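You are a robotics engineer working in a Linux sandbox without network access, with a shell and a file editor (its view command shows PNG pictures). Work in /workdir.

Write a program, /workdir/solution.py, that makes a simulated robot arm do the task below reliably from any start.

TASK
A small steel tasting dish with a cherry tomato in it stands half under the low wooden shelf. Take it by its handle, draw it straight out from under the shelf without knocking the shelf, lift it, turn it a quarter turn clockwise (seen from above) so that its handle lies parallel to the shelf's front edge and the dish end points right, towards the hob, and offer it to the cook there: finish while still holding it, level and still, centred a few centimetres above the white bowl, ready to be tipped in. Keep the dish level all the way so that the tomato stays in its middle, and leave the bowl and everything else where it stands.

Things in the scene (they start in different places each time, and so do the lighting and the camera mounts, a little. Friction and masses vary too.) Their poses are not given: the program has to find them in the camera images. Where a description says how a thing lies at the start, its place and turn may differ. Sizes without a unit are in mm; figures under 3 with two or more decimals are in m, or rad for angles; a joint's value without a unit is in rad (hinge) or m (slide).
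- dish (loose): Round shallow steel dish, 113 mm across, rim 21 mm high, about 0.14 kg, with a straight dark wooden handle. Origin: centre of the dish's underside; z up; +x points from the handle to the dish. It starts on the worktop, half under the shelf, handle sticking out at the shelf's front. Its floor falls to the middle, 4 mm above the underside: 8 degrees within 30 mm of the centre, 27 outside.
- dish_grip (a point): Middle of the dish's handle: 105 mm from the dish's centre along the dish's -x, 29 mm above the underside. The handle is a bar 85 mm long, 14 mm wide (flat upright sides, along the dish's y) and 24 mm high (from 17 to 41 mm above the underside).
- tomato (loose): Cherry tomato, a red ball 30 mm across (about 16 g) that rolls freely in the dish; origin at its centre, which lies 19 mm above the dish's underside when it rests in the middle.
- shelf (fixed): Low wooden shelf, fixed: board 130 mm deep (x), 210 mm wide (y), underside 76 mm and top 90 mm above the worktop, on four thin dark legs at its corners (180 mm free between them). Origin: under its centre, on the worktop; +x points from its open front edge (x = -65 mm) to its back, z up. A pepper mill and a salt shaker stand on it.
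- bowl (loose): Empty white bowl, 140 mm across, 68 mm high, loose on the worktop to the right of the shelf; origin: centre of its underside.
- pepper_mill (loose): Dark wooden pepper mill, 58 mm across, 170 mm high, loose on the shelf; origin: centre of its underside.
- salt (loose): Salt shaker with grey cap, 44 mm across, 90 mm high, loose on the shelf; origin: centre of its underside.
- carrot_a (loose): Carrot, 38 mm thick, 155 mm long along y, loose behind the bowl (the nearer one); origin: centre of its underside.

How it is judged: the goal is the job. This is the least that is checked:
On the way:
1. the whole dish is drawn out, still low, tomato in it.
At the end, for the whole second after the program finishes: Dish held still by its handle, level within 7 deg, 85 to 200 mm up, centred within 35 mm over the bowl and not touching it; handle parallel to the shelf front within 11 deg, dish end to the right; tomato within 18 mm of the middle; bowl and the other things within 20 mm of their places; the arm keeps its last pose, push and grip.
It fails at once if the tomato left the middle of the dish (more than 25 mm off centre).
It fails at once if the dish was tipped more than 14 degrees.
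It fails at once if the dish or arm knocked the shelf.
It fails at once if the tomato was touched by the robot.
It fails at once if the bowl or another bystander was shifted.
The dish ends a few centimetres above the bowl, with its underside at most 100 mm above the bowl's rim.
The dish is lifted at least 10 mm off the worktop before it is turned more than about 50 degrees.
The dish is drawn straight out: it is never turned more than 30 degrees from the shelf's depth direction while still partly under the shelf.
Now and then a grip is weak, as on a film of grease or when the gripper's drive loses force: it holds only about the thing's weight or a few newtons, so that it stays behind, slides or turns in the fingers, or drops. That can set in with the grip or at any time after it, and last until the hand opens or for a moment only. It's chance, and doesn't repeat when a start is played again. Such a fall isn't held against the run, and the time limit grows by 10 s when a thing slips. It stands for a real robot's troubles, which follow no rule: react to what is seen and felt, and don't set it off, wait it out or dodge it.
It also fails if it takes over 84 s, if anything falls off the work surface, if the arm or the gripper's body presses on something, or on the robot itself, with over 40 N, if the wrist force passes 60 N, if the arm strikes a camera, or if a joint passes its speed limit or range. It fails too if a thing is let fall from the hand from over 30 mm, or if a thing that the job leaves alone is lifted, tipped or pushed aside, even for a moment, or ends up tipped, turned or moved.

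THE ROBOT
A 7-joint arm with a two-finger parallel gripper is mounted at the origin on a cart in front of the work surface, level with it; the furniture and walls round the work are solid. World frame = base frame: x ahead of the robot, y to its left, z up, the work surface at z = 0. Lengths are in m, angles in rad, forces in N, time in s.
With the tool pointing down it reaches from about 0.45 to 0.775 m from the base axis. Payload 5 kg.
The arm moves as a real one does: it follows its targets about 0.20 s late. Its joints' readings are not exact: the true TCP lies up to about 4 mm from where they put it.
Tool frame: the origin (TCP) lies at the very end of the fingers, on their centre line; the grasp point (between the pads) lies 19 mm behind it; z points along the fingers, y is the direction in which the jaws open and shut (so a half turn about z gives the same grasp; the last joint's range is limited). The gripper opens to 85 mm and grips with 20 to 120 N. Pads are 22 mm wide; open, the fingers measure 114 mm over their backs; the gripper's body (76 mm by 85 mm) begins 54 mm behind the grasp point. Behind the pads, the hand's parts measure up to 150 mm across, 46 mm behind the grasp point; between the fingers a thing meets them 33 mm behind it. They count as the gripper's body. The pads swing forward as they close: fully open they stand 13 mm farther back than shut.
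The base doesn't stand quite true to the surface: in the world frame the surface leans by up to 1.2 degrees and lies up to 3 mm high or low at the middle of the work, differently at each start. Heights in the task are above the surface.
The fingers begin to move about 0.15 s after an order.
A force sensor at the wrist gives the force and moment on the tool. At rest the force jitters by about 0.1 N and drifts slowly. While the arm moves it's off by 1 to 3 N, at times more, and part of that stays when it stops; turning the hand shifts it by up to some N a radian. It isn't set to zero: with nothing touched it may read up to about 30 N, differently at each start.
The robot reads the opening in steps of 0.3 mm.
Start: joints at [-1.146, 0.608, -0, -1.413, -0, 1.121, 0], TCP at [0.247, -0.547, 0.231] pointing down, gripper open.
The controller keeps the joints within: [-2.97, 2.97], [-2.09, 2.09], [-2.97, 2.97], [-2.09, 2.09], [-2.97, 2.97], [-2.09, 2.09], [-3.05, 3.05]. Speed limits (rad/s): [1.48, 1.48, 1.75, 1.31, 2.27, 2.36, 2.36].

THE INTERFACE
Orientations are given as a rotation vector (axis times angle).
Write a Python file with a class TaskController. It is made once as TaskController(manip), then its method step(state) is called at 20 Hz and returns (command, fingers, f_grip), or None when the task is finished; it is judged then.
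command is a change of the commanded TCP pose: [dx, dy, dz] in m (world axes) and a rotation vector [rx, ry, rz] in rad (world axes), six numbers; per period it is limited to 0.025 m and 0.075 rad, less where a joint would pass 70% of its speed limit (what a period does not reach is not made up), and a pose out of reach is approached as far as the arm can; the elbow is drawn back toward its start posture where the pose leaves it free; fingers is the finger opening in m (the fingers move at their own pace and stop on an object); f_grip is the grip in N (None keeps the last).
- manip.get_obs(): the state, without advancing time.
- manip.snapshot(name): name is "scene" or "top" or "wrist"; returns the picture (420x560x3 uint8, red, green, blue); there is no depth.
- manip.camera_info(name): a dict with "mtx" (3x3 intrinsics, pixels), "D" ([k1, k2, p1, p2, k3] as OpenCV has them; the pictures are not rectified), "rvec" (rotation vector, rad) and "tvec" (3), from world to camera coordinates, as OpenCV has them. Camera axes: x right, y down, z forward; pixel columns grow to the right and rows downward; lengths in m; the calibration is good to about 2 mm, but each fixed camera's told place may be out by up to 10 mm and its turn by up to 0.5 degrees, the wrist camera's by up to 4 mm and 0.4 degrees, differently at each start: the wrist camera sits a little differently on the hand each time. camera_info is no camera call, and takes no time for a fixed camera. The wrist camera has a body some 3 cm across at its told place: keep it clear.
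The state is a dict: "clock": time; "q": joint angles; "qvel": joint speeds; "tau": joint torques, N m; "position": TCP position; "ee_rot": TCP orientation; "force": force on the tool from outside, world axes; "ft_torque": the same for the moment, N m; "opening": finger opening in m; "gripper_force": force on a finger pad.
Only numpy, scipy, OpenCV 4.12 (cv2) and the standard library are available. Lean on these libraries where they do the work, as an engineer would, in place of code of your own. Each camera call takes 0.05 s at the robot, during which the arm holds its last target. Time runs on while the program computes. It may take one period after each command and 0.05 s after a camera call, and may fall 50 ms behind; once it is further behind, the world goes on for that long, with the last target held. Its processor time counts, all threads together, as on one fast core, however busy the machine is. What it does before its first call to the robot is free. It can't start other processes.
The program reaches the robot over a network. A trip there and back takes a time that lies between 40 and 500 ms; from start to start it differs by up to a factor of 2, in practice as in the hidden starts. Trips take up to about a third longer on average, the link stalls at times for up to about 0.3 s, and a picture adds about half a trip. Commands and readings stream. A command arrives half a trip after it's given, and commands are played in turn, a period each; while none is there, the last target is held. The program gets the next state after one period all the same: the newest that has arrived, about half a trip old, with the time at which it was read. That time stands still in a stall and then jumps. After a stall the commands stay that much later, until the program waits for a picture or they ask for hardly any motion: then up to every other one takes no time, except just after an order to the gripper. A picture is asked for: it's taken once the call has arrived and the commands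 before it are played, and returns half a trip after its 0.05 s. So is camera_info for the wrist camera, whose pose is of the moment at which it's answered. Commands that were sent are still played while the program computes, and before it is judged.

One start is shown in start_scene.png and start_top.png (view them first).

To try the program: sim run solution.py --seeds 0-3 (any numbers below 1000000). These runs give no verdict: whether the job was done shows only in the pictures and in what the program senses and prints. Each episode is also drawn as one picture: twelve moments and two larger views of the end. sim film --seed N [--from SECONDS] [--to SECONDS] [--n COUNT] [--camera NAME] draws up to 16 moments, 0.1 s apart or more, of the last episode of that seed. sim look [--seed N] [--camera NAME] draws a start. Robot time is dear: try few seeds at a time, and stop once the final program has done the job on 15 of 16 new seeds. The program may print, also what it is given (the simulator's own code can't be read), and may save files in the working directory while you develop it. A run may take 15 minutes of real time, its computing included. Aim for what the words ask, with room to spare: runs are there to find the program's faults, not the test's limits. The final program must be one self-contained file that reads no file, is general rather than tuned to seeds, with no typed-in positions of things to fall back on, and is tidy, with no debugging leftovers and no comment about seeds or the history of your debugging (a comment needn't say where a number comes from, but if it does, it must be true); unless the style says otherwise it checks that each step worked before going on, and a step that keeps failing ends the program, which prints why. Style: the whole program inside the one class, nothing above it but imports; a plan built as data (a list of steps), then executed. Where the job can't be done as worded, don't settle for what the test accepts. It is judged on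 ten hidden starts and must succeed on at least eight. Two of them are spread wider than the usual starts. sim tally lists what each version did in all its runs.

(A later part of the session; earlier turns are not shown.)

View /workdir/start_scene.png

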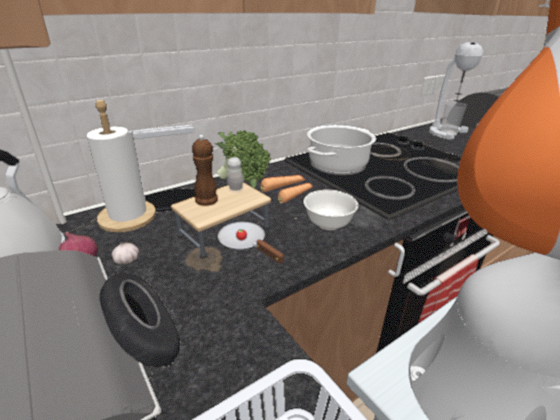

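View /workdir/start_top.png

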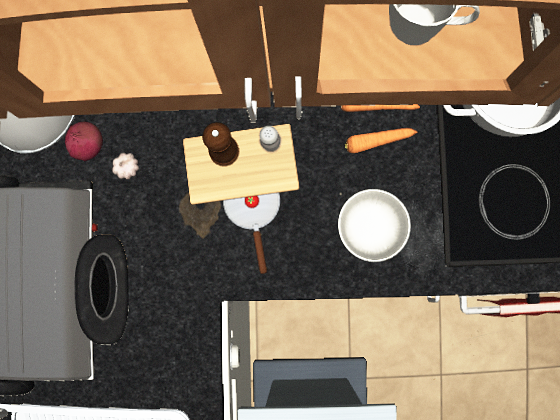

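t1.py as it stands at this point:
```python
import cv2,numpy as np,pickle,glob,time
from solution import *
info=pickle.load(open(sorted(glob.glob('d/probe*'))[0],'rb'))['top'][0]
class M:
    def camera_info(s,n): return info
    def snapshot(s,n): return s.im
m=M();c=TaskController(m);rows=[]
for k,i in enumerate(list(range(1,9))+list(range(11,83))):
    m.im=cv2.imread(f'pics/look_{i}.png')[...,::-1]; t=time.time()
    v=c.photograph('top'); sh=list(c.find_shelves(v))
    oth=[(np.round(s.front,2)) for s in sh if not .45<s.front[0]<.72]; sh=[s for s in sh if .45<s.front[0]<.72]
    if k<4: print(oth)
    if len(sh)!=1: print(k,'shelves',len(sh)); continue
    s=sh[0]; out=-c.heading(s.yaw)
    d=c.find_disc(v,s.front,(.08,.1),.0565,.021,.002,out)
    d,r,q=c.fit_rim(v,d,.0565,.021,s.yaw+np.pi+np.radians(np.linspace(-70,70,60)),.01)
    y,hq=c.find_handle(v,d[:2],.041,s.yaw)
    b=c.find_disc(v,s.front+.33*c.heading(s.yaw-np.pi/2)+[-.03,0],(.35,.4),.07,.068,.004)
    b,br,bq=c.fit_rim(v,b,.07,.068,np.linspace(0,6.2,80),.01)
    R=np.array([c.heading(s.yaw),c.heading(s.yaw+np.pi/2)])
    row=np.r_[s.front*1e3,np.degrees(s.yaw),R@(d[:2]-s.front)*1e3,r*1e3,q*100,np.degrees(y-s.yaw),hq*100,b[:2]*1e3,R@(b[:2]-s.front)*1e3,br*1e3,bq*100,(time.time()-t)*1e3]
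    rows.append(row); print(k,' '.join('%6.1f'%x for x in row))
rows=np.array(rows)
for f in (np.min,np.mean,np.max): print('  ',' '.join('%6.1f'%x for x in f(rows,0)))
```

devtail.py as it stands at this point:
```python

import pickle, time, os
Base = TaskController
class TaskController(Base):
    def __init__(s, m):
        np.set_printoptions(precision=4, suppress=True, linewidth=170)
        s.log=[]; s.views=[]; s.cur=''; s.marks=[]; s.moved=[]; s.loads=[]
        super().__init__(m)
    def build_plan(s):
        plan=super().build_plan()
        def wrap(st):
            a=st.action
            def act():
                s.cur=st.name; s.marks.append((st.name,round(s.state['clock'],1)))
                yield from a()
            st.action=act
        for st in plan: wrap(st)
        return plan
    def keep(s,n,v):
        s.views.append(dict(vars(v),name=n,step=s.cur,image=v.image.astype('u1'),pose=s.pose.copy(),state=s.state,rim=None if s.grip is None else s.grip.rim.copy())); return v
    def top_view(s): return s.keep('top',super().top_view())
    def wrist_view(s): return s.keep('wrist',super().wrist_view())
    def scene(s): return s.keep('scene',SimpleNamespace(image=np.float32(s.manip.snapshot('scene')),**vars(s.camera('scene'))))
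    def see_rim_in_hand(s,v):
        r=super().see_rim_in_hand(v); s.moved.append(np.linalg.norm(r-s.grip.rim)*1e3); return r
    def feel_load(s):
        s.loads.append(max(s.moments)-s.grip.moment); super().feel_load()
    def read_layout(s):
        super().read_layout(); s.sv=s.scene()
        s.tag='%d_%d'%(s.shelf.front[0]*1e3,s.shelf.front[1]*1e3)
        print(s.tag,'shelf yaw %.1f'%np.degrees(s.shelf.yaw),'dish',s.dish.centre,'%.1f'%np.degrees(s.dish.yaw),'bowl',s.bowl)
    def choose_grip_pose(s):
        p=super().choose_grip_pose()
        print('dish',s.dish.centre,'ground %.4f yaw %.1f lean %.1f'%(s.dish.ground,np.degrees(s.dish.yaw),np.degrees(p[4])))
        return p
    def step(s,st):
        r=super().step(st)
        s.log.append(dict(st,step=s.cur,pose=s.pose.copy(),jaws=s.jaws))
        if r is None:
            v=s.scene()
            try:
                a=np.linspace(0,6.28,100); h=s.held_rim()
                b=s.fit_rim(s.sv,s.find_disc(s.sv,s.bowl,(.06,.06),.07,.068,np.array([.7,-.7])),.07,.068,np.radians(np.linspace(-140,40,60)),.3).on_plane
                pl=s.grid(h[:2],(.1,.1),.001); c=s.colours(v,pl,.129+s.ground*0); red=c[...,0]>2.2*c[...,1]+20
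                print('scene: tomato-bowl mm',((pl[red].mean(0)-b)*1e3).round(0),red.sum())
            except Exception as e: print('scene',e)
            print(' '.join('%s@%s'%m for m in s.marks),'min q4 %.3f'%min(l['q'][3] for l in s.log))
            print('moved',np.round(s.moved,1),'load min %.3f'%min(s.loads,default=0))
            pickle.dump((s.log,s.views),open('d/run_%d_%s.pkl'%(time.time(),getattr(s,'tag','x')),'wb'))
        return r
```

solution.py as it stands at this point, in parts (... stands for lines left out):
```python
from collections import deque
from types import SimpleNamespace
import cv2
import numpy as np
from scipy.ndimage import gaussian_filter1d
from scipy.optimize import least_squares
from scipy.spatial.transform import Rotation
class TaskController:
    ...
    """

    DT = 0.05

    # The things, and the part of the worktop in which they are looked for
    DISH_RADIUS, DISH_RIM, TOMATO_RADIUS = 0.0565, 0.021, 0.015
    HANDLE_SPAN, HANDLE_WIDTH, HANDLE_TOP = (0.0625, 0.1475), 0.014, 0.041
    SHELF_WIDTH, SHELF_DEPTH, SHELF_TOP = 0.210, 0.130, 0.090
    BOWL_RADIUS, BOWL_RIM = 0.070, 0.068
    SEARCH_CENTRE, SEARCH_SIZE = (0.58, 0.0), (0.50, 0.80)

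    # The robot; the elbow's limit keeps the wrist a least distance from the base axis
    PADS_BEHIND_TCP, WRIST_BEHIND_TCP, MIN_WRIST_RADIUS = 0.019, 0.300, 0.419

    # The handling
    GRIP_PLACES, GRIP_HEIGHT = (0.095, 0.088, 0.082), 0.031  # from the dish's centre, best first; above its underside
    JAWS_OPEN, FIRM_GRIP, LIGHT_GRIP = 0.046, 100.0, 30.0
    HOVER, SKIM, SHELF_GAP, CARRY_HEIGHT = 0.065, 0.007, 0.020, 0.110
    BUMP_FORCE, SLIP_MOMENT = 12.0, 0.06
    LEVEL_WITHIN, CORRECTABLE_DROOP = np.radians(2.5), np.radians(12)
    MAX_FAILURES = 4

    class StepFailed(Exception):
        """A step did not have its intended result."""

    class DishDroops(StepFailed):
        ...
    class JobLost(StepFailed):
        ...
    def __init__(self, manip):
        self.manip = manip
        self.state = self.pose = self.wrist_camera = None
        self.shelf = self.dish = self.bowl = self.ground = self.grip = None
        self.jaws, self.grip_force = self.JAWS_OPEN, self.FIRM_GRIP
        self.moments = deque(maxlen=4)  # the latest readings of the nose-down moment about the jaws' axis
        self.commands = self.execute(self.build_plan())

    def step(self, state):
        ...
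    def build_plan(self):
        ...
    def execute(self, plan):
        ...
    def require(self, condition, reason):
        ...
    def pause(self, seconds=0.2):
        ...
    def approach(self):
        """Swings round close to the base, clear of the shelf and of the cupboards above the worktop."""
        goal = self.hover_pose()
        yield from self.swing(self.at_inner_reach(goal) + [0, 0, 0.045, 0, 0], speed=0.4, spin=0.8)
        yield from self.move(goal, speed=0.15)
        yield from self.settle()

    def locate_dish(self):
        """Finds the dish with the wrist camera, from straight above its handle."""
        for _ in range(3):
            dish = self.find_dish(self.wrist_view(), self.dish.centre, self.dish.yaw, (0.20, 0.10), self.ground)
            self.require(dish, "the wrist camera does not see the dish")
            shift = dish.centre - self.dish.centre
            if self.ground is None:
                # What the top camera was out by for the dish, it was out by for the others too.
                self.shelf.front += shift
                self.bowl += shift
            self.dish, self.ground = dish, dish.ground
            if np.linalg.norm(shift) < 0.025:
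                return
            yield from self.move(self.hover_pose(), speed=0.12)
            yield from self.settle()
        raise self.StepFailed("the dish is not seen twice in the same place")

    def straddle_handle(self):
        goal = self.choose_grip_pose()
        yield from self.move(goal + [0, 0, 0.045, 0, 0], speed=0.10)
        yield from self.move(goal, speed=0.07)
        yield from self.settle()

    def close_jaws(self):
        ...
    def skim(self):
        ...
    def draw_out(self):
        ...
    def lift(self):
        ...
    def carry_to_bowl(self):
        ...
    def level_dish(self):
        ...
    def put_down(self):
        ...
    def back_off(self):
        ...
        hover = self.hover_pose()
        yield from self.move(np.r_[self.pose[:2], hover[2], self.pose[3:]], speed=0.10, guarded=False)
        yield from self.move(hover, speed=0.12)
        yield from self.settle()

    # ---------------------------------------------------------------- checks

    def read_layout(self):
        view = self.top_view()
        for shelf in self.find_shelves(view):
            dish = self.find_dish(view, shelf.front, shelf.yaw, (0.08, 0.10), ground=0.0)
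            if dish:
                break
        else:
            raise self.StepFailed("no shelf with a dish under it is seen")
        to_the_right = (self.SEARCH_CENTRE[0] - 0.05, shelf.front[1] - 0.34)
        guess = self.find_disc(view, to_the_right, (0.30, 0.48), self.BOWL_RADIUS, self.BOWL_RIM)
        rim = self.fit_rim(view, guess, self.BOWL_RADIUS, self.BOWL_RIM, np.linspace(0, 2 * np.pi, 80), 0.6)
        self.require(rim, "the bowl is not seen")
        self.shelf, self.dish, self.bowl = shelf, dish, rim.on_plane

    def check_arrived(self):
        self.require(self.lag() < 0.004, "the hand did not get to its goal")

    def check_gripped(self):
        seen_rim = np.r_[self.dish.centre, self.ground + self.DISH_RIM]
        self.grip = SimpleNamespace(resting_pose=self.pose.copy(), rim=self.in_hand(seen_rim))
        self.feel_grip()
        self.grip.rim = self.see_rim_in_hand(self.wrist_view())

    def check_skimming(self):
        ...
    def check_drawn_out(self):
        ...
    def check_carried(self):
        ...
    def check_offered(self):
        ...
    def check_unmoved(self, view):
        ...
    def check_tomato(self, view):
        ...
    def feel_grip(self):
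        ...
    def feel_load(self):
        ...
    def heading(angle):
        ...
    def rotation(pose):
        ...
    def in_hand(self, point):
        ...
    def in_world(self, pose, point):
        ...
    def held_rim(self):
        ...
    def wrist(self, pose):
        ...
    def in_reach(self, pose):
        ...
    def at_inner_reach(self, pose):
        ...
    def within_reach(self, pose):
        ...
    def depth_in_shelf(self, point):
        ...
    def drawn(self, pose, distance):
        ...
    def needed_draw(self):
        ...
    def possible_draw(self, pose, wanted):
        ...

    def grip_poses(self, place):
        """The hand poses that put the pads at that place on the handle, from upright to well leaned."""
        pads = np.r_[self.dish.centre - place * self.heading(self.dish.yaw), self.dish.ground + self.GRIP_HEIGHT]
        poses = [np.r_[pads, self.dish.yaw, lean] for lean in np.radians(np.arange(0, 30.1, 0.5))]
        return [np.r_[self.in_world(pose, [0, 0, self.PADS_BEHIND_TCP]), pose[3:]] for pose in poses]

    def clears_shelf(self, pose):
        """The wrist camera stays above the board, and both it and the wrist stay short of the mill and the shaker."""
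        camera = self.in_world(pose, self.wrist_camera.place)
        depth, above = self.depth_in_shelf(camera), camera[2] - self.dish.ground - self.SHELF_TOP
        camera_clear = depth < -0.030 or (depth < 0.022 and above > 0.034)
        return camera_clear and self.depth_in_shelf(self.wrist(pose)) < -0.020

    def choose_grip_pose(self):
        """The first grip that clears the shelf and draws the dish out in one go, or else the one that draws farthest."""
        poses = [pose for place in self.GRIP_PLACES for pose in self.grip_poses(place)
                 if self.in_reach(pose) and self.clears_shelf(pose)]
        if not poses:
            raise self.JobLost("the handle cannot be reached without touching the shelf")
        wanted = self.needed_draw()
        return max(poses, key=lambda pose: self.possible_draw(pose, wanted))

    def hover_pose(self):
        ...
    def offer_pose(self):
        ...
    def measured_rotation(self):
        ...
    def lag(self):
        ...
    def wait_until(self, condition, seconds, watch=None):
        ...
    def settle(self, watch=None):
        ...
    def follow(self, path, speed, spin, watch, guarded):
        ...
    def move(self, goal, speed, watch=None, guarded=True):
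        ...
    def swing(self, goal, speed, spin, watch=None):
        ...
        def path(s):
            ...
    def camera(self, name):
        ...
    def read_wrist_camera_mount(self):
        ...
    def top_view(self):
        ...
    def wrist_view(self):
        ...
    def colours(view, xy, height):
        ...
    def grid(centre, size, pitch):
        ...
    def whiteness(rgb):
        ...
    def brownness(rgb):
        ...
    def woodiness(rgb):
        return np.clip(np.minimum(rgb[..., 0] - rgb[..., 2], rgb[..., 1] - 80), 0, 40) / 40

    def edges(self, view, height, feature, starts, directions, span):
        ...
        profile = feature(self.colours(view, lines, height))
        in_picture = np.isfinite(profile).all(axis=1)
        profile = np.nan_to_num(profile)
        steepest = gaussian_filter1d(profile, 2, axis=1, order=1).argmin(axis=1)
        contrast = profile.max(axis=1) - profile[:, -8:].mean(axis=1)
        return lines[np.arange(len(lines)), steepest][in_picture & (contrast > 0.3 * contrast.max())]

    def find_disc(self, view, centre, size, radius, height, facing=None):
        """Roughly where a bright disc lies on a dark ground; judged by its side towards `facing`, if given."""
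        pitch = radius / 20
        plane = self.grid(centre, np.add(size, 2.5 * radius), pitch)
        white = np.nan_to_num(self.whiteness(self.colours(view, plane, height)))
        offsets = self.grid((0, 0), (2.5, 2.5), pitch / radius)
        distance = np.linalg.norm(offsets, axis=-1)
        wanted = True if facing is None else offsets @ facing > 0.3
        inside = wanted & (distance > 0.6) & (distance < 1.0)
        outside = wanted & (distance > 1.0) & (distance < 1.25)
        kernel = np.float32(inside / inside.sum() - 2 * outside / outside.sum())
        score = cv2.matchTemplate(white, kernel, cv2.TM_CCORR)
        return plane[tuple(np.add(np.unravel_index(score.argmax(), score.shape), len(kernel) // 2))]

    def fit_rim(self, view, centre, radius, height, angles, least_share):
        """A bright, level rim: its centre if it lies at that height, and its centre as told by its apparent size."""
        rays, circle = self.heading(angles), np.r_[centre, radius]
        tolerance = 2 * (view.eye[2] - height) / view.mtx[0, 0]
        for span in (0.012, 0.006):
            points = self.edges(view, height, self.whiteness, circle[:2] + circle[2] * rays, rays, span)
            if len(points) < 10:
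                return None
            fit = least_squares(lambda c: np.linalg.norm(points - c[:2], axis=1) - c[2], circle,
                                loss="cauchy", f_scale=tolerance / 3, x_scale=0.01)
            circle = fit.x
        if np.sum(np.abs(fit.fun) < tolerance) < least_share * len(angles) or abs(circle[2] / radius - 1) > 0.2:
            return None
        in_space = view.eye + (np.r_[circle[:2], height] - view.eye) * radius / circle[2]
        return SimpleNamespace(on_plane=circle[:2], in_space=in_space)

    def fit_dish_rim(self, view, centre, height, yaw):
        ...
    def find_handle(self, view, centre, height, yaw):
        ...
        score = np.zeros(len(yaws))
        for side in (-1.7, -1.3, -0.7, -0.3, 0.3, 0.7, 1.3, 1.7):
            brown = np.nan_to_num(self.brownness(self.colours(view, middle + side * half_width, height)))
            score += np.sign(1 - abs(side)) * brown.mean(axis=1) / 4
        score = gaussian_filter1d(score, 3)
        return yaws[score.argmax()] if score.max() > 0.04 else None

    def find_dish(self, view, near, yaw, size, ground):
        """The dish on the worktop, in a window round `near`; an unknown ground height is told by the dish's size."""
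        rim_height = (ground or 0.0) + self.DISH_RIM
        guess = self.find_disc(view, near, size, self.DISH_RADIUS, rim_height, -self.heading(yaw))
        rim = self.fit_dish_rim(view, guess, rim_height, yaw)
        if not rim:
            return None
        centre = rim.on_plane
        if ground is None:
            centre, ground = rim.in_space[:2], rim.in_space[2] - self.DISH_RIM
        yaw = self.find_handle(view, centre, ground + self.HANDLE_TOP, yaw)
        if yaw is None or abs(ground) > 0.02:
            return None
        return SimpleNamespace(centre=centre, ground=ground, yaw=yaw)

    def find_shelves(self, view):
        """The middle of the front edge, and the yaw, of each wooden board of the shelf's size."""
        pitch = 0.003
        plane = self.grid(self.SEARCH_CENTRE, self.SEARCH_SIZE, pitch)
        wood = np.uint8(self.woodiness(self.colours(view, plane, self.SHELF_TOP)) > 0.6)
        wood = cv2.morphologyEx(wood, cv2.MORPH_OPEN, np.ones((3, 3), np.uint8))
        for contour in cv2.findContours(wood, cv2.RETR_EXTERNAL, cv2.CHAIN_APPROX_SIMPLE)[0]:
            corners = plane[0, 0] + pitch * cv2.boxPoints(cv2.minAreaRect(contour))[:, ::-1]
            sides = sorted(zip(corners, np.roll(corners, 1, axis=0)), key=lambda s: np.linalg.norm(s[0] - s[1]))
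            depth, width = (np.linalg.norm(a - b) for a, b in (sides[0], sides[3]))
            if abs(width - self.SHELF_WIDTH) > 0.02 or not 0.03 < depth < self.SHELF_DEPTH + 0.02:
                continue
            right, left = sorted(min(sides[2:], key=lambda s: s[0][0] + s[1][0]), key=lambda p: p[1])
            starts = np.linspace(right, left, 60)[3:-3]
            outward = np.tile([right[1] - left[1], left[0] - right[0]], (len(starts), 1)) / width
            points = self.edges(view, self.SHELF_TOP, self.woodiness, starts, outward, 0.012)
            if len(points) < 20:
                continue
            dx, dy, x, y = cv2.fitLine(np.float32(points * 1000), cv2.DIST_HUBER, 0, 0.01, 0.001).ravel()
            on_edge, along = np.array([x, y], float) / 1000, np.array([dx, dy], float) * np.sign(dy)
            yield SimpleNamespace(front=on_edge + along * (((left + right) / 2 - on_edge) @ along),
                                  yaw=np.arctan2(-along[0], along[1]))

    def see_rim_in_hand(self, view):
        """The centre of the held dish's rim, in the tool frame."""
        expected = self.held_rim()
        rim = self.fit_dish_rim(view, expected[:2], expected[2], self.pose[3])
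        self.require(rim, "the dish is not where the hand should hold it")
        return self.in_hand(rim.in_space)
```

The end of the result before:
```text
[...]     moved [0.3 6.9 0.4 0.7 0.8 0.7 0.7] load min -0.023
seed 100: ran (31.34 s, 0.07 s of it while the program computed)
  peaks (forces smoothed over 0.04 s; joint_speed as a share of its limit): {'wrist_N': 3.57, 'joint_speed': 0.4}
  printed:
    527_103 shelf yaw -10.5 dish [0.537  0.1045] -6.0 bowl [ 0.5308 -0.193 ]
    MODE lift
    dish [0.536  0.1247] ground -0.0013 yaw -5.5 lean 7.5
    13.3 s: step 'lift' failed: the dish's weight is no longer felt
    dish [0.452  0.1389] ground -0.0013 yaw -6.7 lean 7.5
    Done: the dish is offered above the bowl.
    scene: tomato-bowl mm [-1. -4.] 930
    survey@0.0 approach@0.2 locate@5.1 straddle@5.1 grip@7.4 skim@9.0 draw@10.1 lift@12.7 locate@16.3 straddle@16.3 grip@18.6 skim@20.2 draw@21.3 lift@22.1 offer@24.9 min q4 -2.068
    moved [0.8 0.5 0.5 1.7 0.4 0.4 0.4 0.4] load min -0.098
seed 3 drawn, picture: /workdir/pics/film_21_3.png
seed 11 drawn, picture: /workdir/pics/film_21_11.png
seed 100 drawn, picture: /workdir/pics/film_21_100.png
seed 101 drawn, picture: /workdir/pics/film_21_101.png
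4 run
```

```bash
cd /workdir; sim film --seed 100 --from 12.6 --to 15.6 --n 16 --camera wrist; python3 show.py 497_83; cp m.png m3.png; python3 - <<'E'
import pickle,glob,numpy as np
log,v=pickle.load(open(sorted(glob.glob('d/run*527_103*'))[-1],'rb'))
z=[l['position'][2] for l in log if 12<l['clock']<14.4]; print(np.round(z,3))
E
```

View /workdir/pics/part_2_100.png

View /workdir/m3.png

```text
picture: /workdir/pics/part_2_100.png
d/run_1799219627_497_83.pkl
[0.018 0.018 0.018 0.018 0.018 0.018 0.018 0.018 0.018 0.018 0.018 0.018
 0.018 0.018 0.018 0.018 0.018 0.018 0.018 0.018 0.018 0.018 0.019 0.019
 0.02  0.021 0.021 0.022 0.022 0.021 0.021 0.02  0.018 0.017 0.015 0.014
 0.013 0.012 0.012 0.012 0.011 0.011 0.011 0.011]
```

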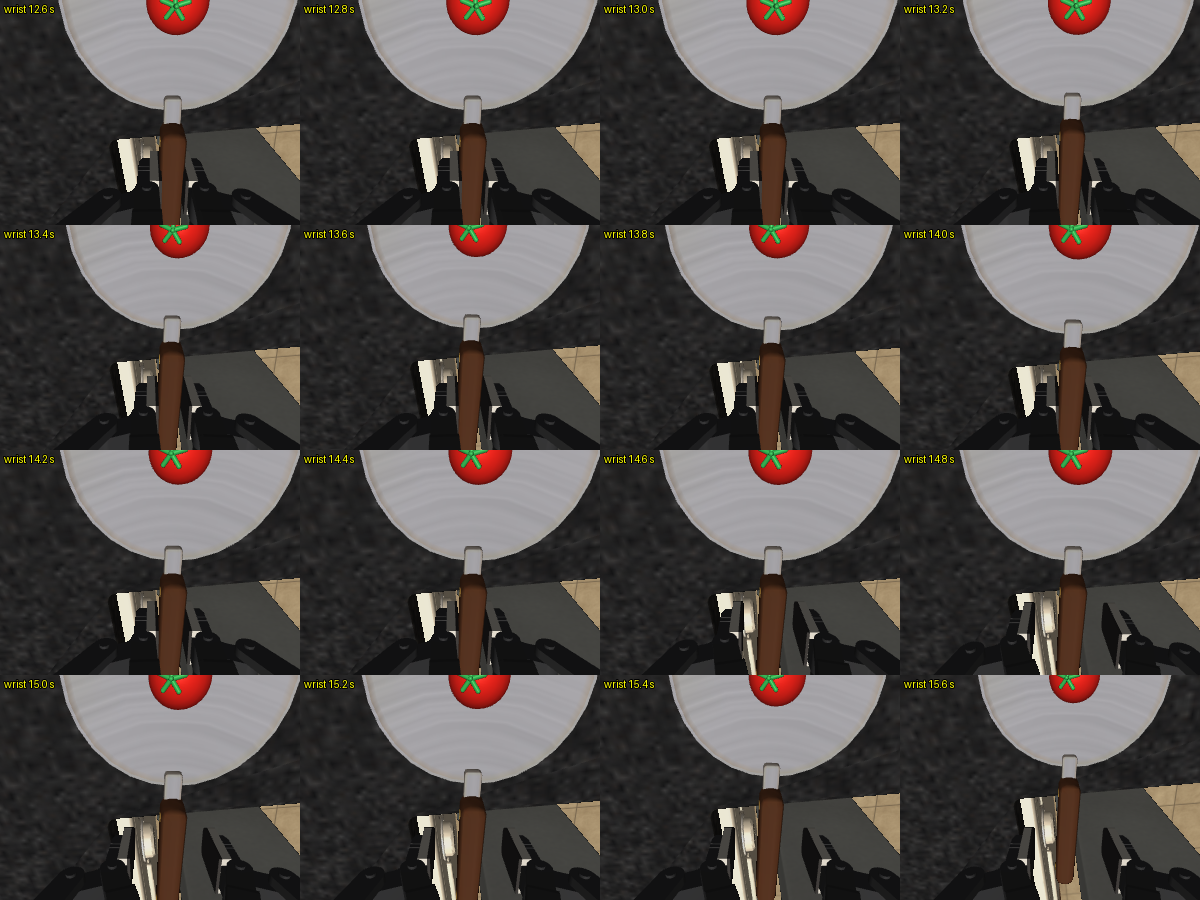

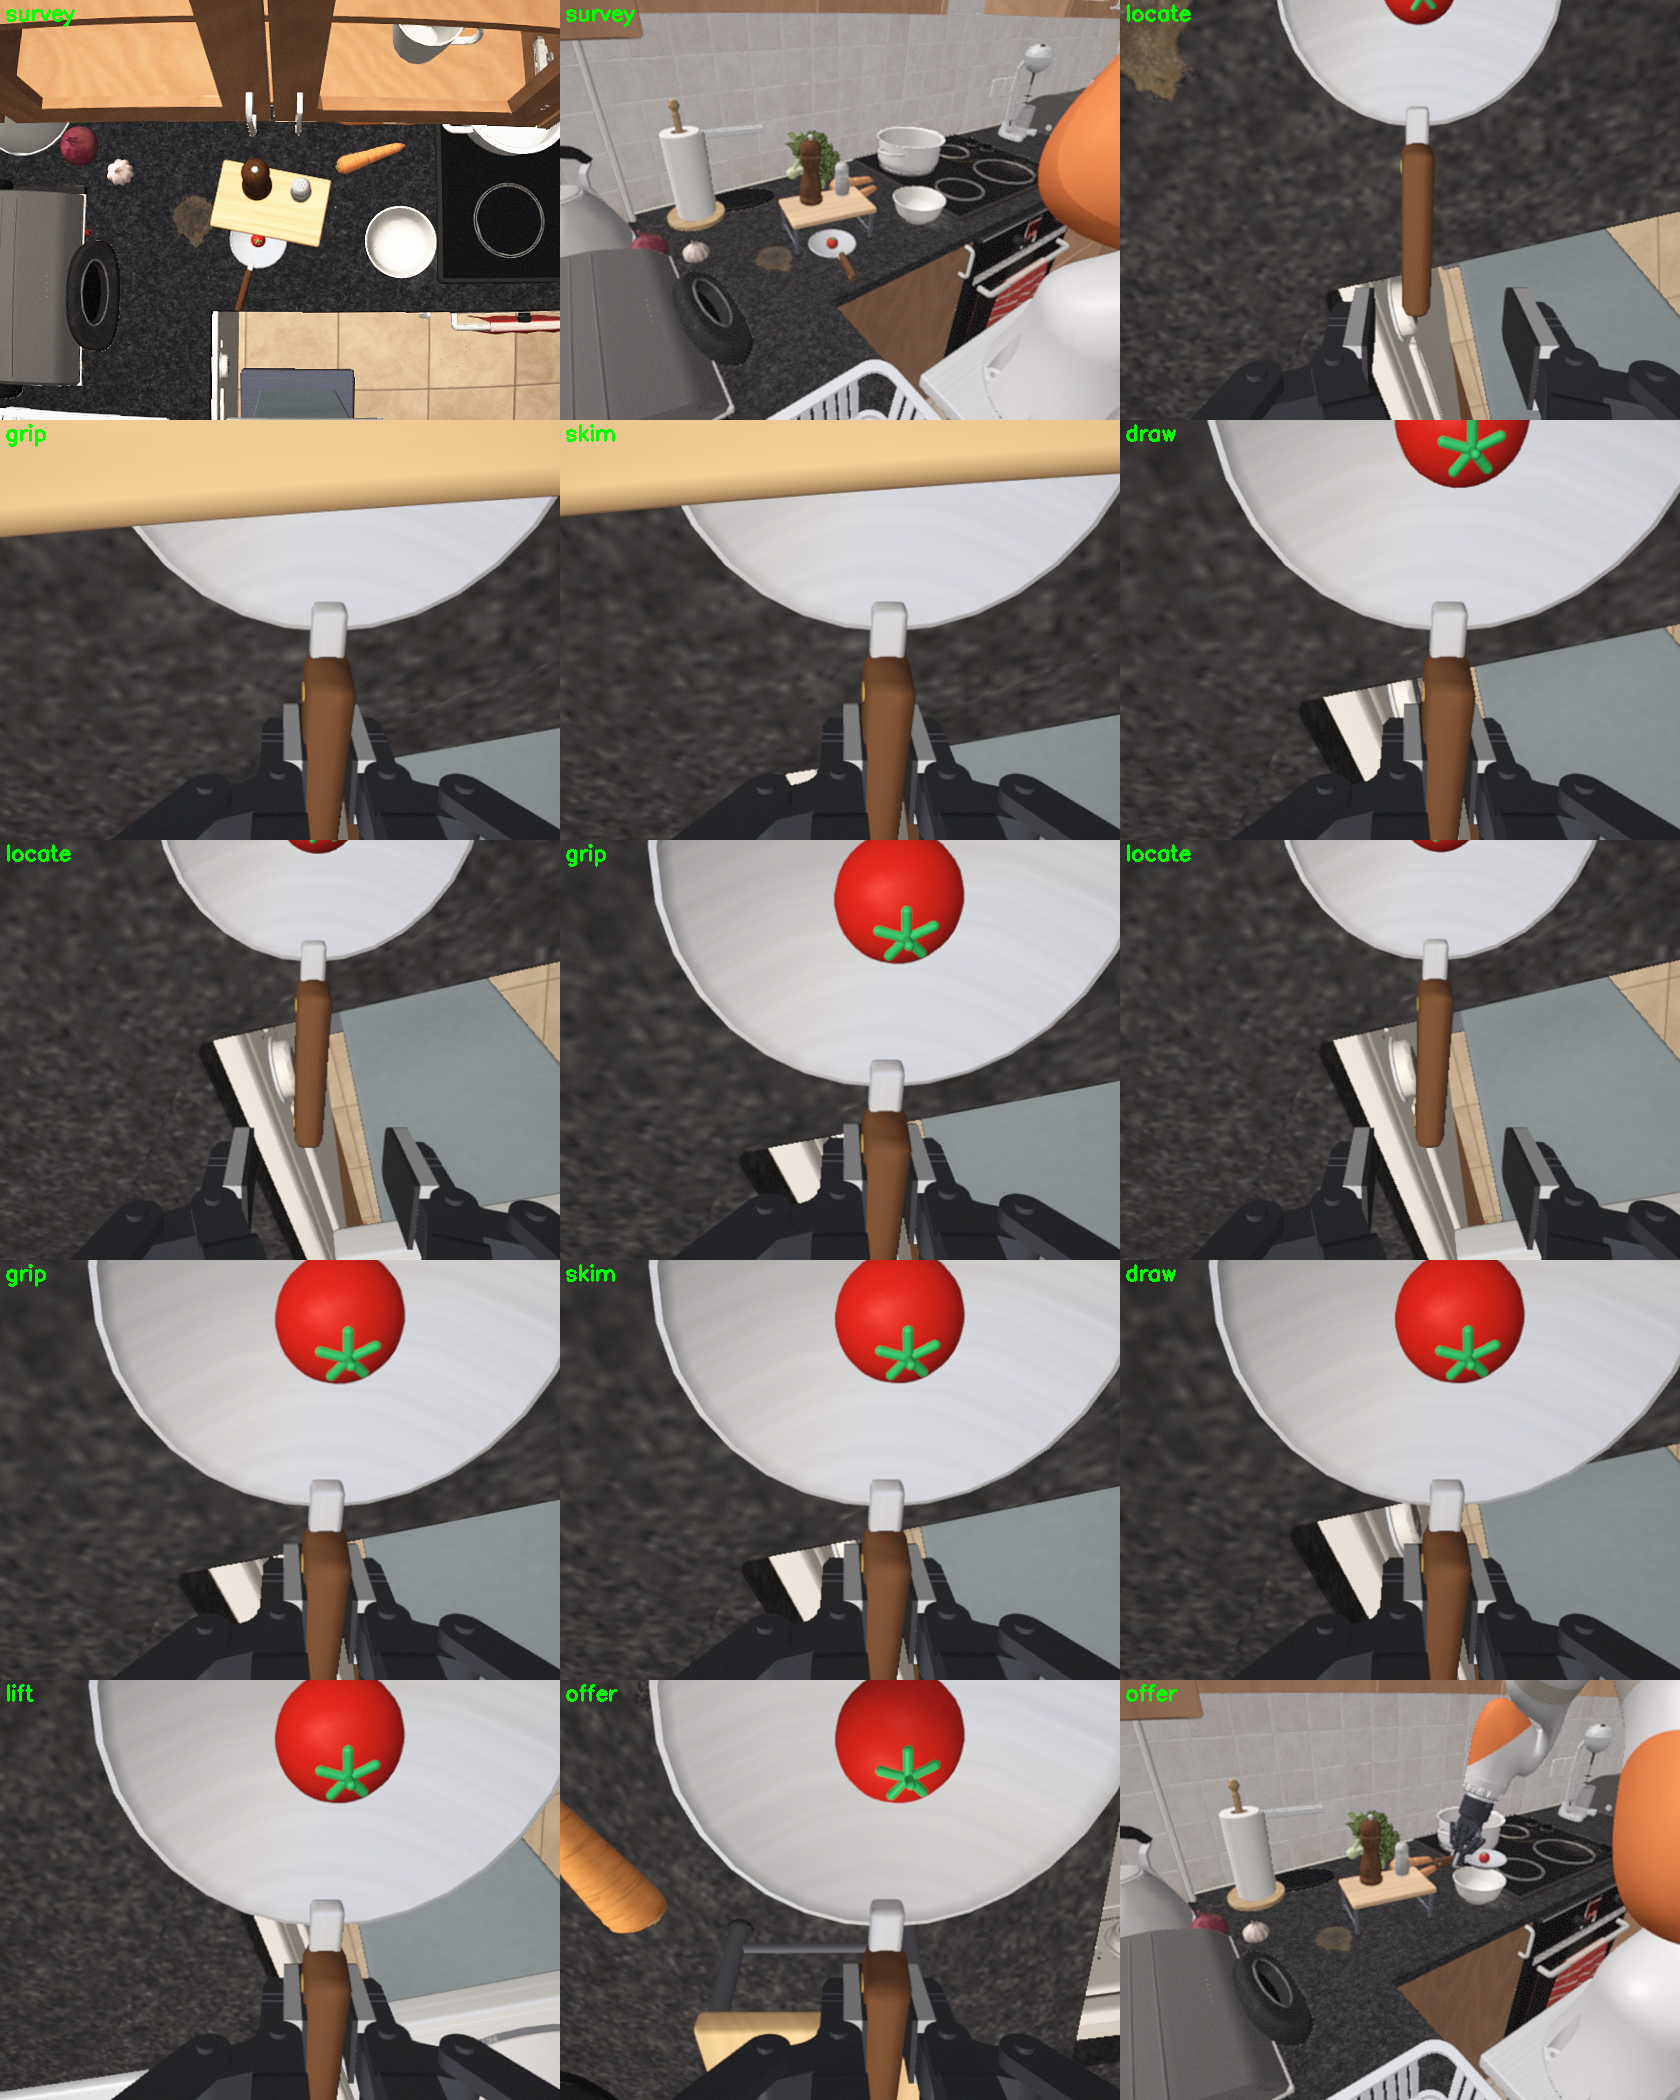

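```bash
cd /workdir; python3 - <<'E'
s=open('solution.py').read()
def rep(a,b):
    global s
    assert s.count(a)==1,(s.count(a),a); s=s.replace(a,b)
def between(a,b,new):
    global s
    i=s.index(a); j=s.index(b,i); s=s[:i]+new+s[j:]
rep("np.radians(2.5)","np.radians(3)")
rep("SHELF_WIDTH, SHELF_DEPTH, SHELF_TOP = 0.210, 0.130, 0.090","SHELF_WIDTH, SHELF_TOP = 0.210, 0.090")
between("    def locate_dish","    def straddle_handle",'''    def locate_dish(self):
        """Finds the dish with the wrist camera, looking again if it was not straight above the handle."""
        for _ in range(3):
            ground = self.dish.ground if self.grip else None
            dish = self.find_dish(self.wrist_view(), self.dish.centre, self.dish.yaw, (0.20, 0.10), ground)
            self.require(dish, "the wrist camera does not see the dish")
            shift = dish.centre - self.dish.centre
            if not self.grip:
                # The dish is still untouched: what the top camera was out by for it, it was out by for the others.
                self.shelf.front += shift
                self.bowl += shift
            self.dish = dish
            if np.linalg.norm(shift) < 0.012:
                return
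            yield from self.move(self.hover_pose(), speed=0.12)
            yield from self.settle()
        raise self.StepFailed("the dish is not seen twice in the same place")

''')
rep("self.shelf = self.dish = self.bowl = self.ground = self.grip = None","self.shelf = self.dish = self.bowl = self.grip = None")
rep("self.ground + self.DISH_RIM]","self.dish.ground + self.DISH_RIM]")
between("    def clears_shelf","    def choose_grip_pose",'''    def clears_shelf(self, pose):
        """The wrist camera clears the board and sees the dish past it; it and the wrist stay short of the mill."""
        camera = self.in_world(pose, self.wrist_camera.place)
        depth, above = self.depth_in_shelf(camera), camera[2] - self.dish.ground - self.SHELF_TOP
        if depth > -0.030:
            hidden_from = -depth * (self.SHELF_TOP - self.DISH_RIM) / max(above, 0.001)
            if depth > 0.020 or above < 0.034 or self.depth_in_shelf(self.dish.centre) - hidden_from > 0.030:
                return False
        return self.depth_in_shelf(self.wrist(pose)) < -0.020

''')
between("    def find_shelves","    def see_rim_in_hand",'''    def find_shelves(self, view):
        """The middle, and the inward direction, of each wooden edge that could be the shelf's front."""
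        pitch = 0.003
        plane = self.grid(self.SEARCH_CENTRE, self.SEARCH_SIZE, pitch)
        wood = np.uint8(self.woodiness(self.colours(view, plane, self.SHELF_TOP)) > 0.6)
        wood = cv2.morphologyEx(wood, cv2.MORPH_OPEN, np.ones((3, 3), np.uint8))
        for contour in cv2.findContours(wood, cv2.RETR_EXTERNAL, cv2.CHAIN_APPROX_SIMPLE)[0]:
            corners = plane[0, 0] + pitch * cv2.approxPolyDP(contour, 3, True)[:, 0, ::-1]
            # OpenCV runs round an outline so that a side that faces the robot goes from its left end to its right.
            for left, right in zip(corners, np.roll(corners, -1, axis=0)):
                width = np.linalg.norm(left - right)
                if abs(width - self.SHELF_WIDTH) > 0.03 or left[1] - right[1] < 0.75 * width:
                    continue
                starts = np.linspace(right, left, 60)[3:-3]
                outward = np.tile([right[1] - left[1], left[0] - right[0]], (len(starts), 1)) / width
                points = self.edges(view, self.SHELF_TOP, self.woodiness, starts, outward, 0.015)
                if len(points) < 20:
                    continue
                dx, dy, x, y = cv2.fitLine(np.float32(points * 1000), cv2.DIST_HUBER, 0, 0.01, 0.001).ravel()
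                on_edge, along = np.array([x, y], float) / 1000, np.array([dx, dy], float) * np.sign(dy)
                yield SimpleNamespace(front=on_edge + along * (((left + right) / 2 - on_edge) @ along),
                                      yaw=np.arctan2(-along[0], along[1]))

''')
open('solution.py','w').write(s)
E
sed -i 's/\.129+s.ground\*0/.129/' devtail.py
cat > t1.py <<'E'
import cv2,numpy as np,pickle,glob,time
from solution import *
info=pickle.load(open(sorted(glob.glob('d/probe*'))[0],'rb'))['top'][0]
class M:
    def camera_info(s,n): return info
    def snapshot(s,n): return s.im
m=M();c=TaskController(m)
def run(im):
    m.im=im
    try: c.read_layout()
    except c.StepFailed as e: return str(e)
    s=c.shelf
    return np.r_[s.front*1e3,np.degrees(s.yaw),c.depth_in_shelf(c.dish.centre)*1e3,np.degrees(c.dish.yaw-s.yaw),c.bowl*1e3]
np.set_printoptions(precision=1,suppress=True)
rows=[];worst={}
for k,i in enumerate(list(range(1,9))+list(range(11,83))):
    im=cv2.imread(f'pics/look_{i}.png')[...,::-1].copy(); r=run(im)
    if isinstance(r,str): print(k,r); continue
    rows.append(r)
    # cupboard pulled forward to 40 mm behind the shelf front
    vf=cv2.projectPoints(np.array([[r[0]/1e3+.04,r[1]/1e3,.09]]),info['rvec'],info['tvec'],info['mtx'],info['D'])[0].ravel()[1]
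    sh=max(int(vf-115),1); oc=im.copy(); oc[sh:sh+113]=im[:113]
    for n,v in dict(occl=oc,dark=im*.65,bright=np.clip(im*1.3,0,255),warm=np.clip(im*[1.1,1,.85],0,255),cool=np.clip(im*[.9,1,1.12],0,255)).items():
        q=run(v)
        if isinstance(q,str): print(k,n,q)
        else: worst[n]=np.maximum(worst.get(n,0),abs(q-r))
rows=np.array(rows);print(len(rows),rows.min(0),rows.max(0))
for n in worst: print(n,worst[n])
E
python3 t1.py 2>&1 | tail -50
```

```text
45 warm no shelf with a dish under it is seen
46 warm no shelf with a dish under it is seen
47 warm no shelf with a dish under it is seen
48 bright no shelf with a dish under it is seen
49 warm no shelf with a dish under it is seen
50 warm no shelf with a dish under it is seen
51 occl no shelf with a dish under it is seen
51 warm no shelf with a dish under it is seen
52 warm no shelf with a dish under it is seen
53 warm no shelf with a dish under it is seen
54 warm no shelf with a dish under it is seen
55 warm no shelf with a dish under it is seen
56 bright no shelf with a dish under it is seen
56 warm no shelf with a dish under it is seen
56 cool no shelf with a dish under it is seen
57 bright no shelf with a dish under it is seen
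57 warm no shelf with a dish under it is seen
57 cool no shelf with a dish under it is seen
58 warm no shelf with a dish under it is seen
59 warm no shelf with a dish under it is seen
60 warm no shelf with a dish under it is seen
61 occl no shelf with a dish under it is seen
61 warm no shelf with a dish under it is seen
62 warm no shelf with a dish under it is seen
63 warm no shelf with a dish under it is seen
64 warm no shelf with a dish under it is seen
64 cool no shelf with a dish under it is seen
65 warm no shelf with a dish under it is seen
66 bright no shelf with a dish under it is seen
66 warm no shelf with a dish under it is seen
67 warm no shelf with a dish under it is seen
68 warm no shelf with a dish under it is seen
69 warm no shelf with a dish under it is seen
69 cool no shelf with a dish under it is seen
71 warm no shelf with a dish under it is seen
72 warm no shelf with a dish under it is seen
73 warm no shelf with a dish under it is seen
74 warm no shelf with a dish under it is seen
75 bright no shelf with a dish under it is seen
75 warm no shelf with a dish under it is seen
76 warm no shelf with a dish under it is seen
77 warm no shelf with a dish under it is seen
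78 warm no shelf with a dish under it is seen
79 warm no shelf with a dish under it is seen
79 [ 505.4   72.3  -12.1  -19.4   -7.8  452.4 -204.8] [766.2 291.5  11.4  11.7   6.3 571.6  19.1]
occl [237.4 129.1   2.   17.2   4.    1.3   0.1]
dark [253.9 133.7  11.3  47.2  38.2   0.1   0.1]
cool [245.4 177.5  11.   39.   26.8   0.3   0.3]
bright [244.8 159.2  10.1  57.9  38.2   0.2   0.2]
warm [251.9 169.7  10.9  57.3  27.5   0.3   0.1]
```

```bash
cd /workdir; python3 t1.py | grep -v -E "warm|cool|bright|dark|occl"; cat > t2.py <<'E'
exec(open('t1.py').read().split("rows=[]")[0])
R=[]
for k,i in enumerate(list(range(1,9))+list(range(11,83))):
    im=cv2.imread(f'pics/look_{i}.png')[...,::-1].copy(); r=run(im)
    if isinstance(r,str) or r[0]>700: continue
    v=c.top_view(); s=c.shelf
    med=lambda ctr,sz,h: np.median(c.colours(v,c.grid(ctr,sz,.002),h).reshape(-1,3),0)
    R.append(np.r_[med(s.front+.022*c.heading(s.yaw),(.02,.1),.09),med(c.dish.centre-.035*c.heading(s.yaw),(.02,.04),.02),med((.5,0),(.24,.5),0),np.median(im[108:113,200:240].reshape(-1,3),0),med(c.dish.centre-.1*c.heading(c.dish.yaw),(.02,.004),.04)])
R=np.array(R); np.set_printoptions(precision=2,linewidth=200)
print('shelf dish top frame handle');print(R.min(0));print(np.median(R,0));print(R.max(0))
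for n,a in dict(shelfRB=R[:,0]-R[:,2],shelfGB=R[:,1]-R[:,2],shelfGR=R[:,1]/R[:,0],dishRB=R[:,3]-R[:,5],topBR=R[:,8]/R[:,6],dishBR=R[:,5]/R[:,3]).items(): print(n,np.percentile(a,[0,10,50,90,100]))
print(np.corrcoef(R[:,8]/R[:,6],R[:,5]/R[:,3]))
E
python3 t2.py
```

```text
14 no shelf with a dish under it is seen
79 [ 505.4   72.3  -12.1  -19.4   -7.8  452.4 -204.8] [766.2 291.5  11.4  11.7   6.3 571.6  19.1]
shelf dish top frame handle
[215.4  173.38 122.04 186.56 190.66 198.54  39.35  39.31  39.31  45.    32.    18.    96.    55.41  36.  ]
[246.09 223.24 161.03 227.57 228.12 231.08  52.24  51.57  50.61 103.    69.5   47.   119.7   70.79  46.79]
[254.   240.81 190.75 247.   248.   249.8   80.31  73.35  69.53 247.5  206.5  147.   153.16  92.6   61.84]
shelfRB [ 61.93  69.77  84.06  93.75 111.73]
shelfGB [46.67 52.91 60.12 68.8  74.  ]
shelfGR [0.8  0.86 0.91 0.94 0.95]
dishRB [-24.06 -13.13  -5.31   4.68  15.86]
topBR [0.84 0.9  0.96 1.03 1.06]
dishBR [0.93 0.98 1.02 1.06 1.12]
[[1.  0.4]
 [0.4 1. ]]
```

```bash
cd /workdir; python3 - <<'E'
s=open('solution.py').read()
def rep(a,b):
    global s
    assert s.count(a)==1,(s.count(a),a); s=s.replace(a,b)
def between(a,b,new):
    global s
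    i=s.index(a); j=s.index(b,i); s=s[:i]+new+s[j:]
rep("SHELF_WIDTH, SHELF_TOP = 0.210, 0.090","SHELF_TOP = 0.090")
rep("SEARCH_CENTRE, SEARCH_SIZE = (0.58, 0.0), (0.50, 0.80)","SEARCH_CENTRE, SEARCH_SIZE = (0.55, 0.0), (0.36, 0.76)")
rep("np.minimum(rgb[..., 0] - rgb[..., 2], rgb[..., 1] - 80), 0, 40) / 40","np.minimum(rgb[..., 1] - rgb[..., 2], rgb[..., 1] - 70), 0, 70)")
between("    def read_layout","    def check_arrived",'''    def read_layout(self):
        view = self.top_view()
        dishes = self.find_dishes(view, self.SEARCH_CENTRE, self.SEARCH_SIZE, yaw=0.0, ground=0.0)
        for self.dish in dishes:
            self.shelf = self.find_shelf_front(view, self.dish)
            if self.shelf:
                break
        else:
            raise self.StepFailed("no dish is seen half under a shelf")
        self.bowl = self.find_bowl(view)
        self.require(self.bowl is not None, "the bowl is not seen")

''')
rep("""        for self.dish in dishes:
            self.shelf = self.find_shelf_front(view, self.dish)
            if self.shelf:
                break
        else:
            raise self.StepFailed("no dish is seen half under a shelf")
        self.bowl = self.find_bowl(view)
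""","""        pairs = ((dish, self.find_shelf_front(view, dish)) for dish in dishes)
        self.dish, self.shelf = next(((dish, shelf) for dish, shelf in pairs if shelf), (None, None))
        self.require(self.dish, "no dish is seen half under a shelf")
        self.bowl = self.find_bowl(view)
""")
rep("dish = self.find_dish(self.wrist_view(), self.dish.centre, self.dish.yaw, (0.20, 0.10), ground)",
    "dish = next(self.find_dishes(self.wrist_view(), self.dish.centre, (0.16, 0.10), self.dish.yaw, ground), None)")
rep('''    def find_disc(self, view, centre, size, radius, height, facing=None):
        """Roughly where a bright disc lies on a dark ground; judged by its side towards `facing`, if given."""''','''    def find_discs(self, view, centre, size, radius, height, facing=None):
        """The likeliest places of a bright disc on a dark ground; judged by its side towards `facing`, if given."""''')
rep('''        return plane[tuple(np.add(np.unravel_index(score.argmax(), score.shape), len(kernel) // 2))]
''','''        for _ in range(6):
            column, row = cv2.minMaxLoc(score)[3]
            yield plane[row + len(kernel) // 2, column + len(kernel) // 2]
            cv2.circle(score, (column, row), 12, float(score.min()), cv2.FILLED)
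''')
rep("def fit_rim(self, view, centre, radius, height, angles, least_share):","def fit_rim(self, view, centre, radius, height, angles, least_share):")
rep("return SimpleNamespace(on_plane=circle[:2], in_space=in_space)","return SimpleNamespace(on_plane=circle[:2], in_space=in_space, size_error=abs(circle[2] / radius - 1))")
between("    def find_dish(","    def see_rim_in_hand",'''    def find_dishes(self, view, centre, size, yaw, ground):
        """Whatever in a window has the dish's rim and handle; a ground height of None is told by the rim's size."""
        rim_height = (ground or 0.0) + self.DISH_RIM
        for guess in self.find_discs(view, centre, size, self.DISH_RADIUS, rim_height, -self.heading(yaw)):
            rim = self.fit_dish_rim(view, guess, rim_height, yaw)
            if not rim or rim.size_error > 0.08:
                continue
            if ground is None:
                dish = SimpleNamespace(centre=rim.in_space[:2], ground=rim.in_space[2] - self.DISH_RIM)
            else:
                dish = SimpleNamespace(centre=rim.on_plane, ground=ground)
            dish.yaw = self.find_handle(view, dish.centre, dish.ground + self.HANDLE_TOP, yaw)
            if dish.yaw is not None:
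                yield dish

    def find_shelf_front(self, view, dish):
        """The wooden edge that runs across the dish: a point on it and the direction into the shelf."""
        starts = dish.centre + np.linspace(-0.075, 0.075, 50)[:, None] * self.heading(dish.yaw + np.pi / 2)
        outward = np.tile(-self.heading(dish.yaw), (len(starts), 1))
        points = self.edges(view, self.SHELF_TOP, self.woodiness, starts, outward, 0.035)
        if len(points) < 30:
            return None
        dx, dy, x, y = map(float, cv2.fitLine(np.float32(points * 1000), cv2.DIST_L1, 0, 0.01, 0.001).ravel())
        shelf = SimpleNamespace(front=np.array([x, y]) / 1000, yaw=np.arctan2(-dx * np.sign(dy), abs(dy)))
        on_line = np.abs((points - shelf.front) @ self.heading(shelf.yaw)) < 0.002
        return shelf if on_line.sum() >= 30 else None

    def find_bowl(self, view):
        for guess in self.find_discs(view, self.SEARCH_CENTRE, self.SEARCH_SIZE, self.BOWL_RADIUS, self.BOWL_RIM):
            rim = self.fit_rim(view, guess, self.BOWL_RADIUS, self.BOWL_RIM, np.linspace(0, 2 * np.pi, 80), 0.6)
            if rim and rim.size_error < 0.08:
                return rim.on_plane
        return None

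''')
open('solution.py','w').write(s)
d=open('devtail.py').read()
d=d.replace("s.find_disc(s.sv,s.bowl,(.06,.06),.07,.068,np.array([.7,-.7]))","next(s.find_discs(s.sv,s.bowl,(.06,.06),.07,.068,np.array([.7,-.7])))")
open('devtail.py','w').write(d)
E
python3 t1.py 2>&1 | tail -40
```

```text
80 [ 504.9   52.   -11.9   -5.4   -5.4  452.4 -204.8] [659.8 270.4  11.4  11.2   6.1 571.7  19.1]
occl [0.  0.  0.  0.  0.  1.2 0.1]
dark [14.2 98.   0.6  1.   0.6  0.   0. ]
bright [ 15.2 108.4   0.6   1.1   0.8   0.2   0.2]
warm [ 14.2 118.4   0.4   1.3   0.6   0.3   0.2]
cool [ 15.9 109.1   0.7   4.    0.7   0.3   0.3]
```

```bash
cd /workdir; cat > t3.py <<'E'
import pickle,glob,numpy as np
from solution import *
np.set_printoptions(precision=3,suppress=True,linewidth=160)
NS=SimpleNamespace; c=TaskController(None); n=0
for f in sorted(glob.glob('d/run*')):
    for v in pickle.load(open(f,'rb'))[1]:
        if v['step']=='locate' and 'mtx' in v:
            V=NS(**dict(v,image=np.float32(v['image']))); p=v['pose']
            for g in (1,):
                ds=list(c.find_dishes(V,p[:2]+.097*c.heading(p[3]),(.16,.1),p[3],None)); n+=1
                print(len(ds),'%.4f'%ds[0].ground if ds else None,end=' | ')
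print()
rng=np.random.default_rng(0); out=[];lost=0
c.wrist_camera=NS(place=np.array([.081,-.0134,-.143]))
for it in range(400):
    yaw=np.radians(rng.uniform(-17,17)); fr=np.array([rng.uniform(.47,.66),rng.uniform(.04,.26)])
    A=np.array([c.heading(yaw),c.heading(yaw+np.pi/2)])
    c.shelf=NS(front=fr,yaw=yaw); c.dish=NS(centre=fr+np.array([rng.uniform(-.008,.015),rng.uniform(-.02,.02)])@A,yaw=yaw+np.radians(rng.uniform(-8,8)),ground=0)
    while True:
        c.bowl=np.array([rng.uniform(.44,.58),rng.uniform(-.22,.03)]); b=A@(c.bowl-fr)
        if b[1]<-.2 or (b[0]<-.08 and b[1]<-.15): break
    try:
        for pulls in range(1,5):
            p=c.choose_grip_pose(); d=c.possible_draw(p,c.needed_draw()); c.pose=p
            c.grip=NS(rim=c.in_hand(np.r_[c.dish.centre,.021])); c.pose=c.drawn(p,d); c.dish.centre=c.held_rim()[:2]
            if c.needed_draw()<.008: break
        else: raise c.JobLost('pulls')
    except c.JobLost as e: lost+=1; print('lost',fr,np.degrees(yaw).round(),e,c.needed_draw().round(3)); continue
    c.pose=c.pose+[0,0,.11,0,0]; c.state={'force':np.zeros(3)}; lean=c.pose[4]; deep=-1; dsalt=1; dcam=1; xw=0
    for k,_ in enumerate(c.swing(c.offer_pose(),.14,.7)):
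        if k%3: continue
        r=c.held_rim()[:2]; h=c.heading(c.pose[3])
        def dist(q):
            q=A@(q[:2]-fr); return np.hypot(max(0,.058-q[0]),max(0,abs(q[1])-.097))
        dsalt=min(dsalt,dist(r)-.0565,*[dist(r-t*h)-.007 for t in (.1,.1475)],*[dist(c.in_world(c.pose,[0,y,-.05]))-.02 for y in (-.035,.035)])
        xw=max(xw,c.wrist(c.pose)[0])
    out.append([pulls,np.degrees(lean),dsalt,np.linalg.norm(c.held_rim()[:2]-c.bowl),xw,*b,k*.05])
o=np.array(out); print('lost',lost,np.bincount(o[:,0].astype(int))); print(o.min(0),o.max(0)); print(o[o[:,2]<.005])
E
python3 t3.py
```

```text
1 -0.0013 | 1 -0.0029 | 1 -0.0051 | 1 -0.0013 | 2 0.0005 | 1 0.0021 | 1 -0.0013 | 1 0.0004 | 1 -0.0013 | 1 -0.0013 | 1 -0.0021 | 1 -0.0033 | 1 -0.0050 | 1 -0.0047 | 1 -0.0045 | 
lost 0 [  0 352  42   3   3]
[ 1.     0.    -0.02   0.     0.418 -0.258 -0.471  3.8  ] [ 4.    24.     0.078  0.     0.605  0.162 -0.15   6.05 ]
[[ 1.     3.5   -0.02   0.     0.557  0.108 -0.224  4.2  ]
 [ 1.     9.     0.004  0.     0.565  0.004 -0.202  4.05 ]
 [ 2.    16.5   -0.02   0.     0.567  0.095 -0.213  4.25 ]
 [ 1.    16.5   -0.007  0.     0.556  0.108 -0.265  4.45 ]
 [ 1.     4.5   -0.009  0.     0.575  0.025 -0.202  4.   ]
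 [ 2.    19.    -0.013  0.     0.539  0.034 -0.201  4.15 ]
 [ 2.    17.5   -0.007  0.     0.516  0.07  -0.251  4.   ]
 [ 1.    12.    -0.02   0.     0.571  0.123 -0.228  4.3  ]
 [ 4.    23.    -0.007  0.     0.547  0.062 -0.229  3.9  ]
 [ 1.     0.     0.001  0.     0.544  0.142 -0.407  6.05 ]
 [ 2.    17.    -0.003  0.     0.564  0.054 -0.236  4.   ]
 [ 2.    18.    -0.005  0.     0.532  0.045 -0.216  3.95 ]
 [ 2.    10.5    0.     0.     0.512  0.056 -0.252  4.3  ]
 [ 1.     8.    -0.005  0.     0.541  0.032 -0.21   3.85 ]
 [ 2.    17.5   -0.001  0.     0.577  0.065 -0.256  4.4  ]
 [ 1.     6.5    0.003  0.     0.549  0.018 -0.212  4.05 ]
 [ 2.    17.5   -0.007  0.     0.569  0.092 -0.25   4.   ]
 [ 1.    17.    -0.003  0.     0.557  0.054 -0.226  4.15 ]
 [ 2.    19.    -0.01   0.     0.541  0.052 -0.216  4.25 ]
 [ 1.     6.     0.003  0.     0.518  0.004 -0.202  4.25 ]
 [ 1.     0.     0.004  0.     0.579  0.051 -0.253  4.4  ]
 [ 4.    23.5   -0.02   0.     0.571  0.136 -0.23   4.45 ]
 [ 1.     6.    -0.02   0.     0.56   0.053 -0.2    4.3  ]
 [ 2.    11.5   -0.007  0.     0.573  0.059 -0.236  4.   ]]
```

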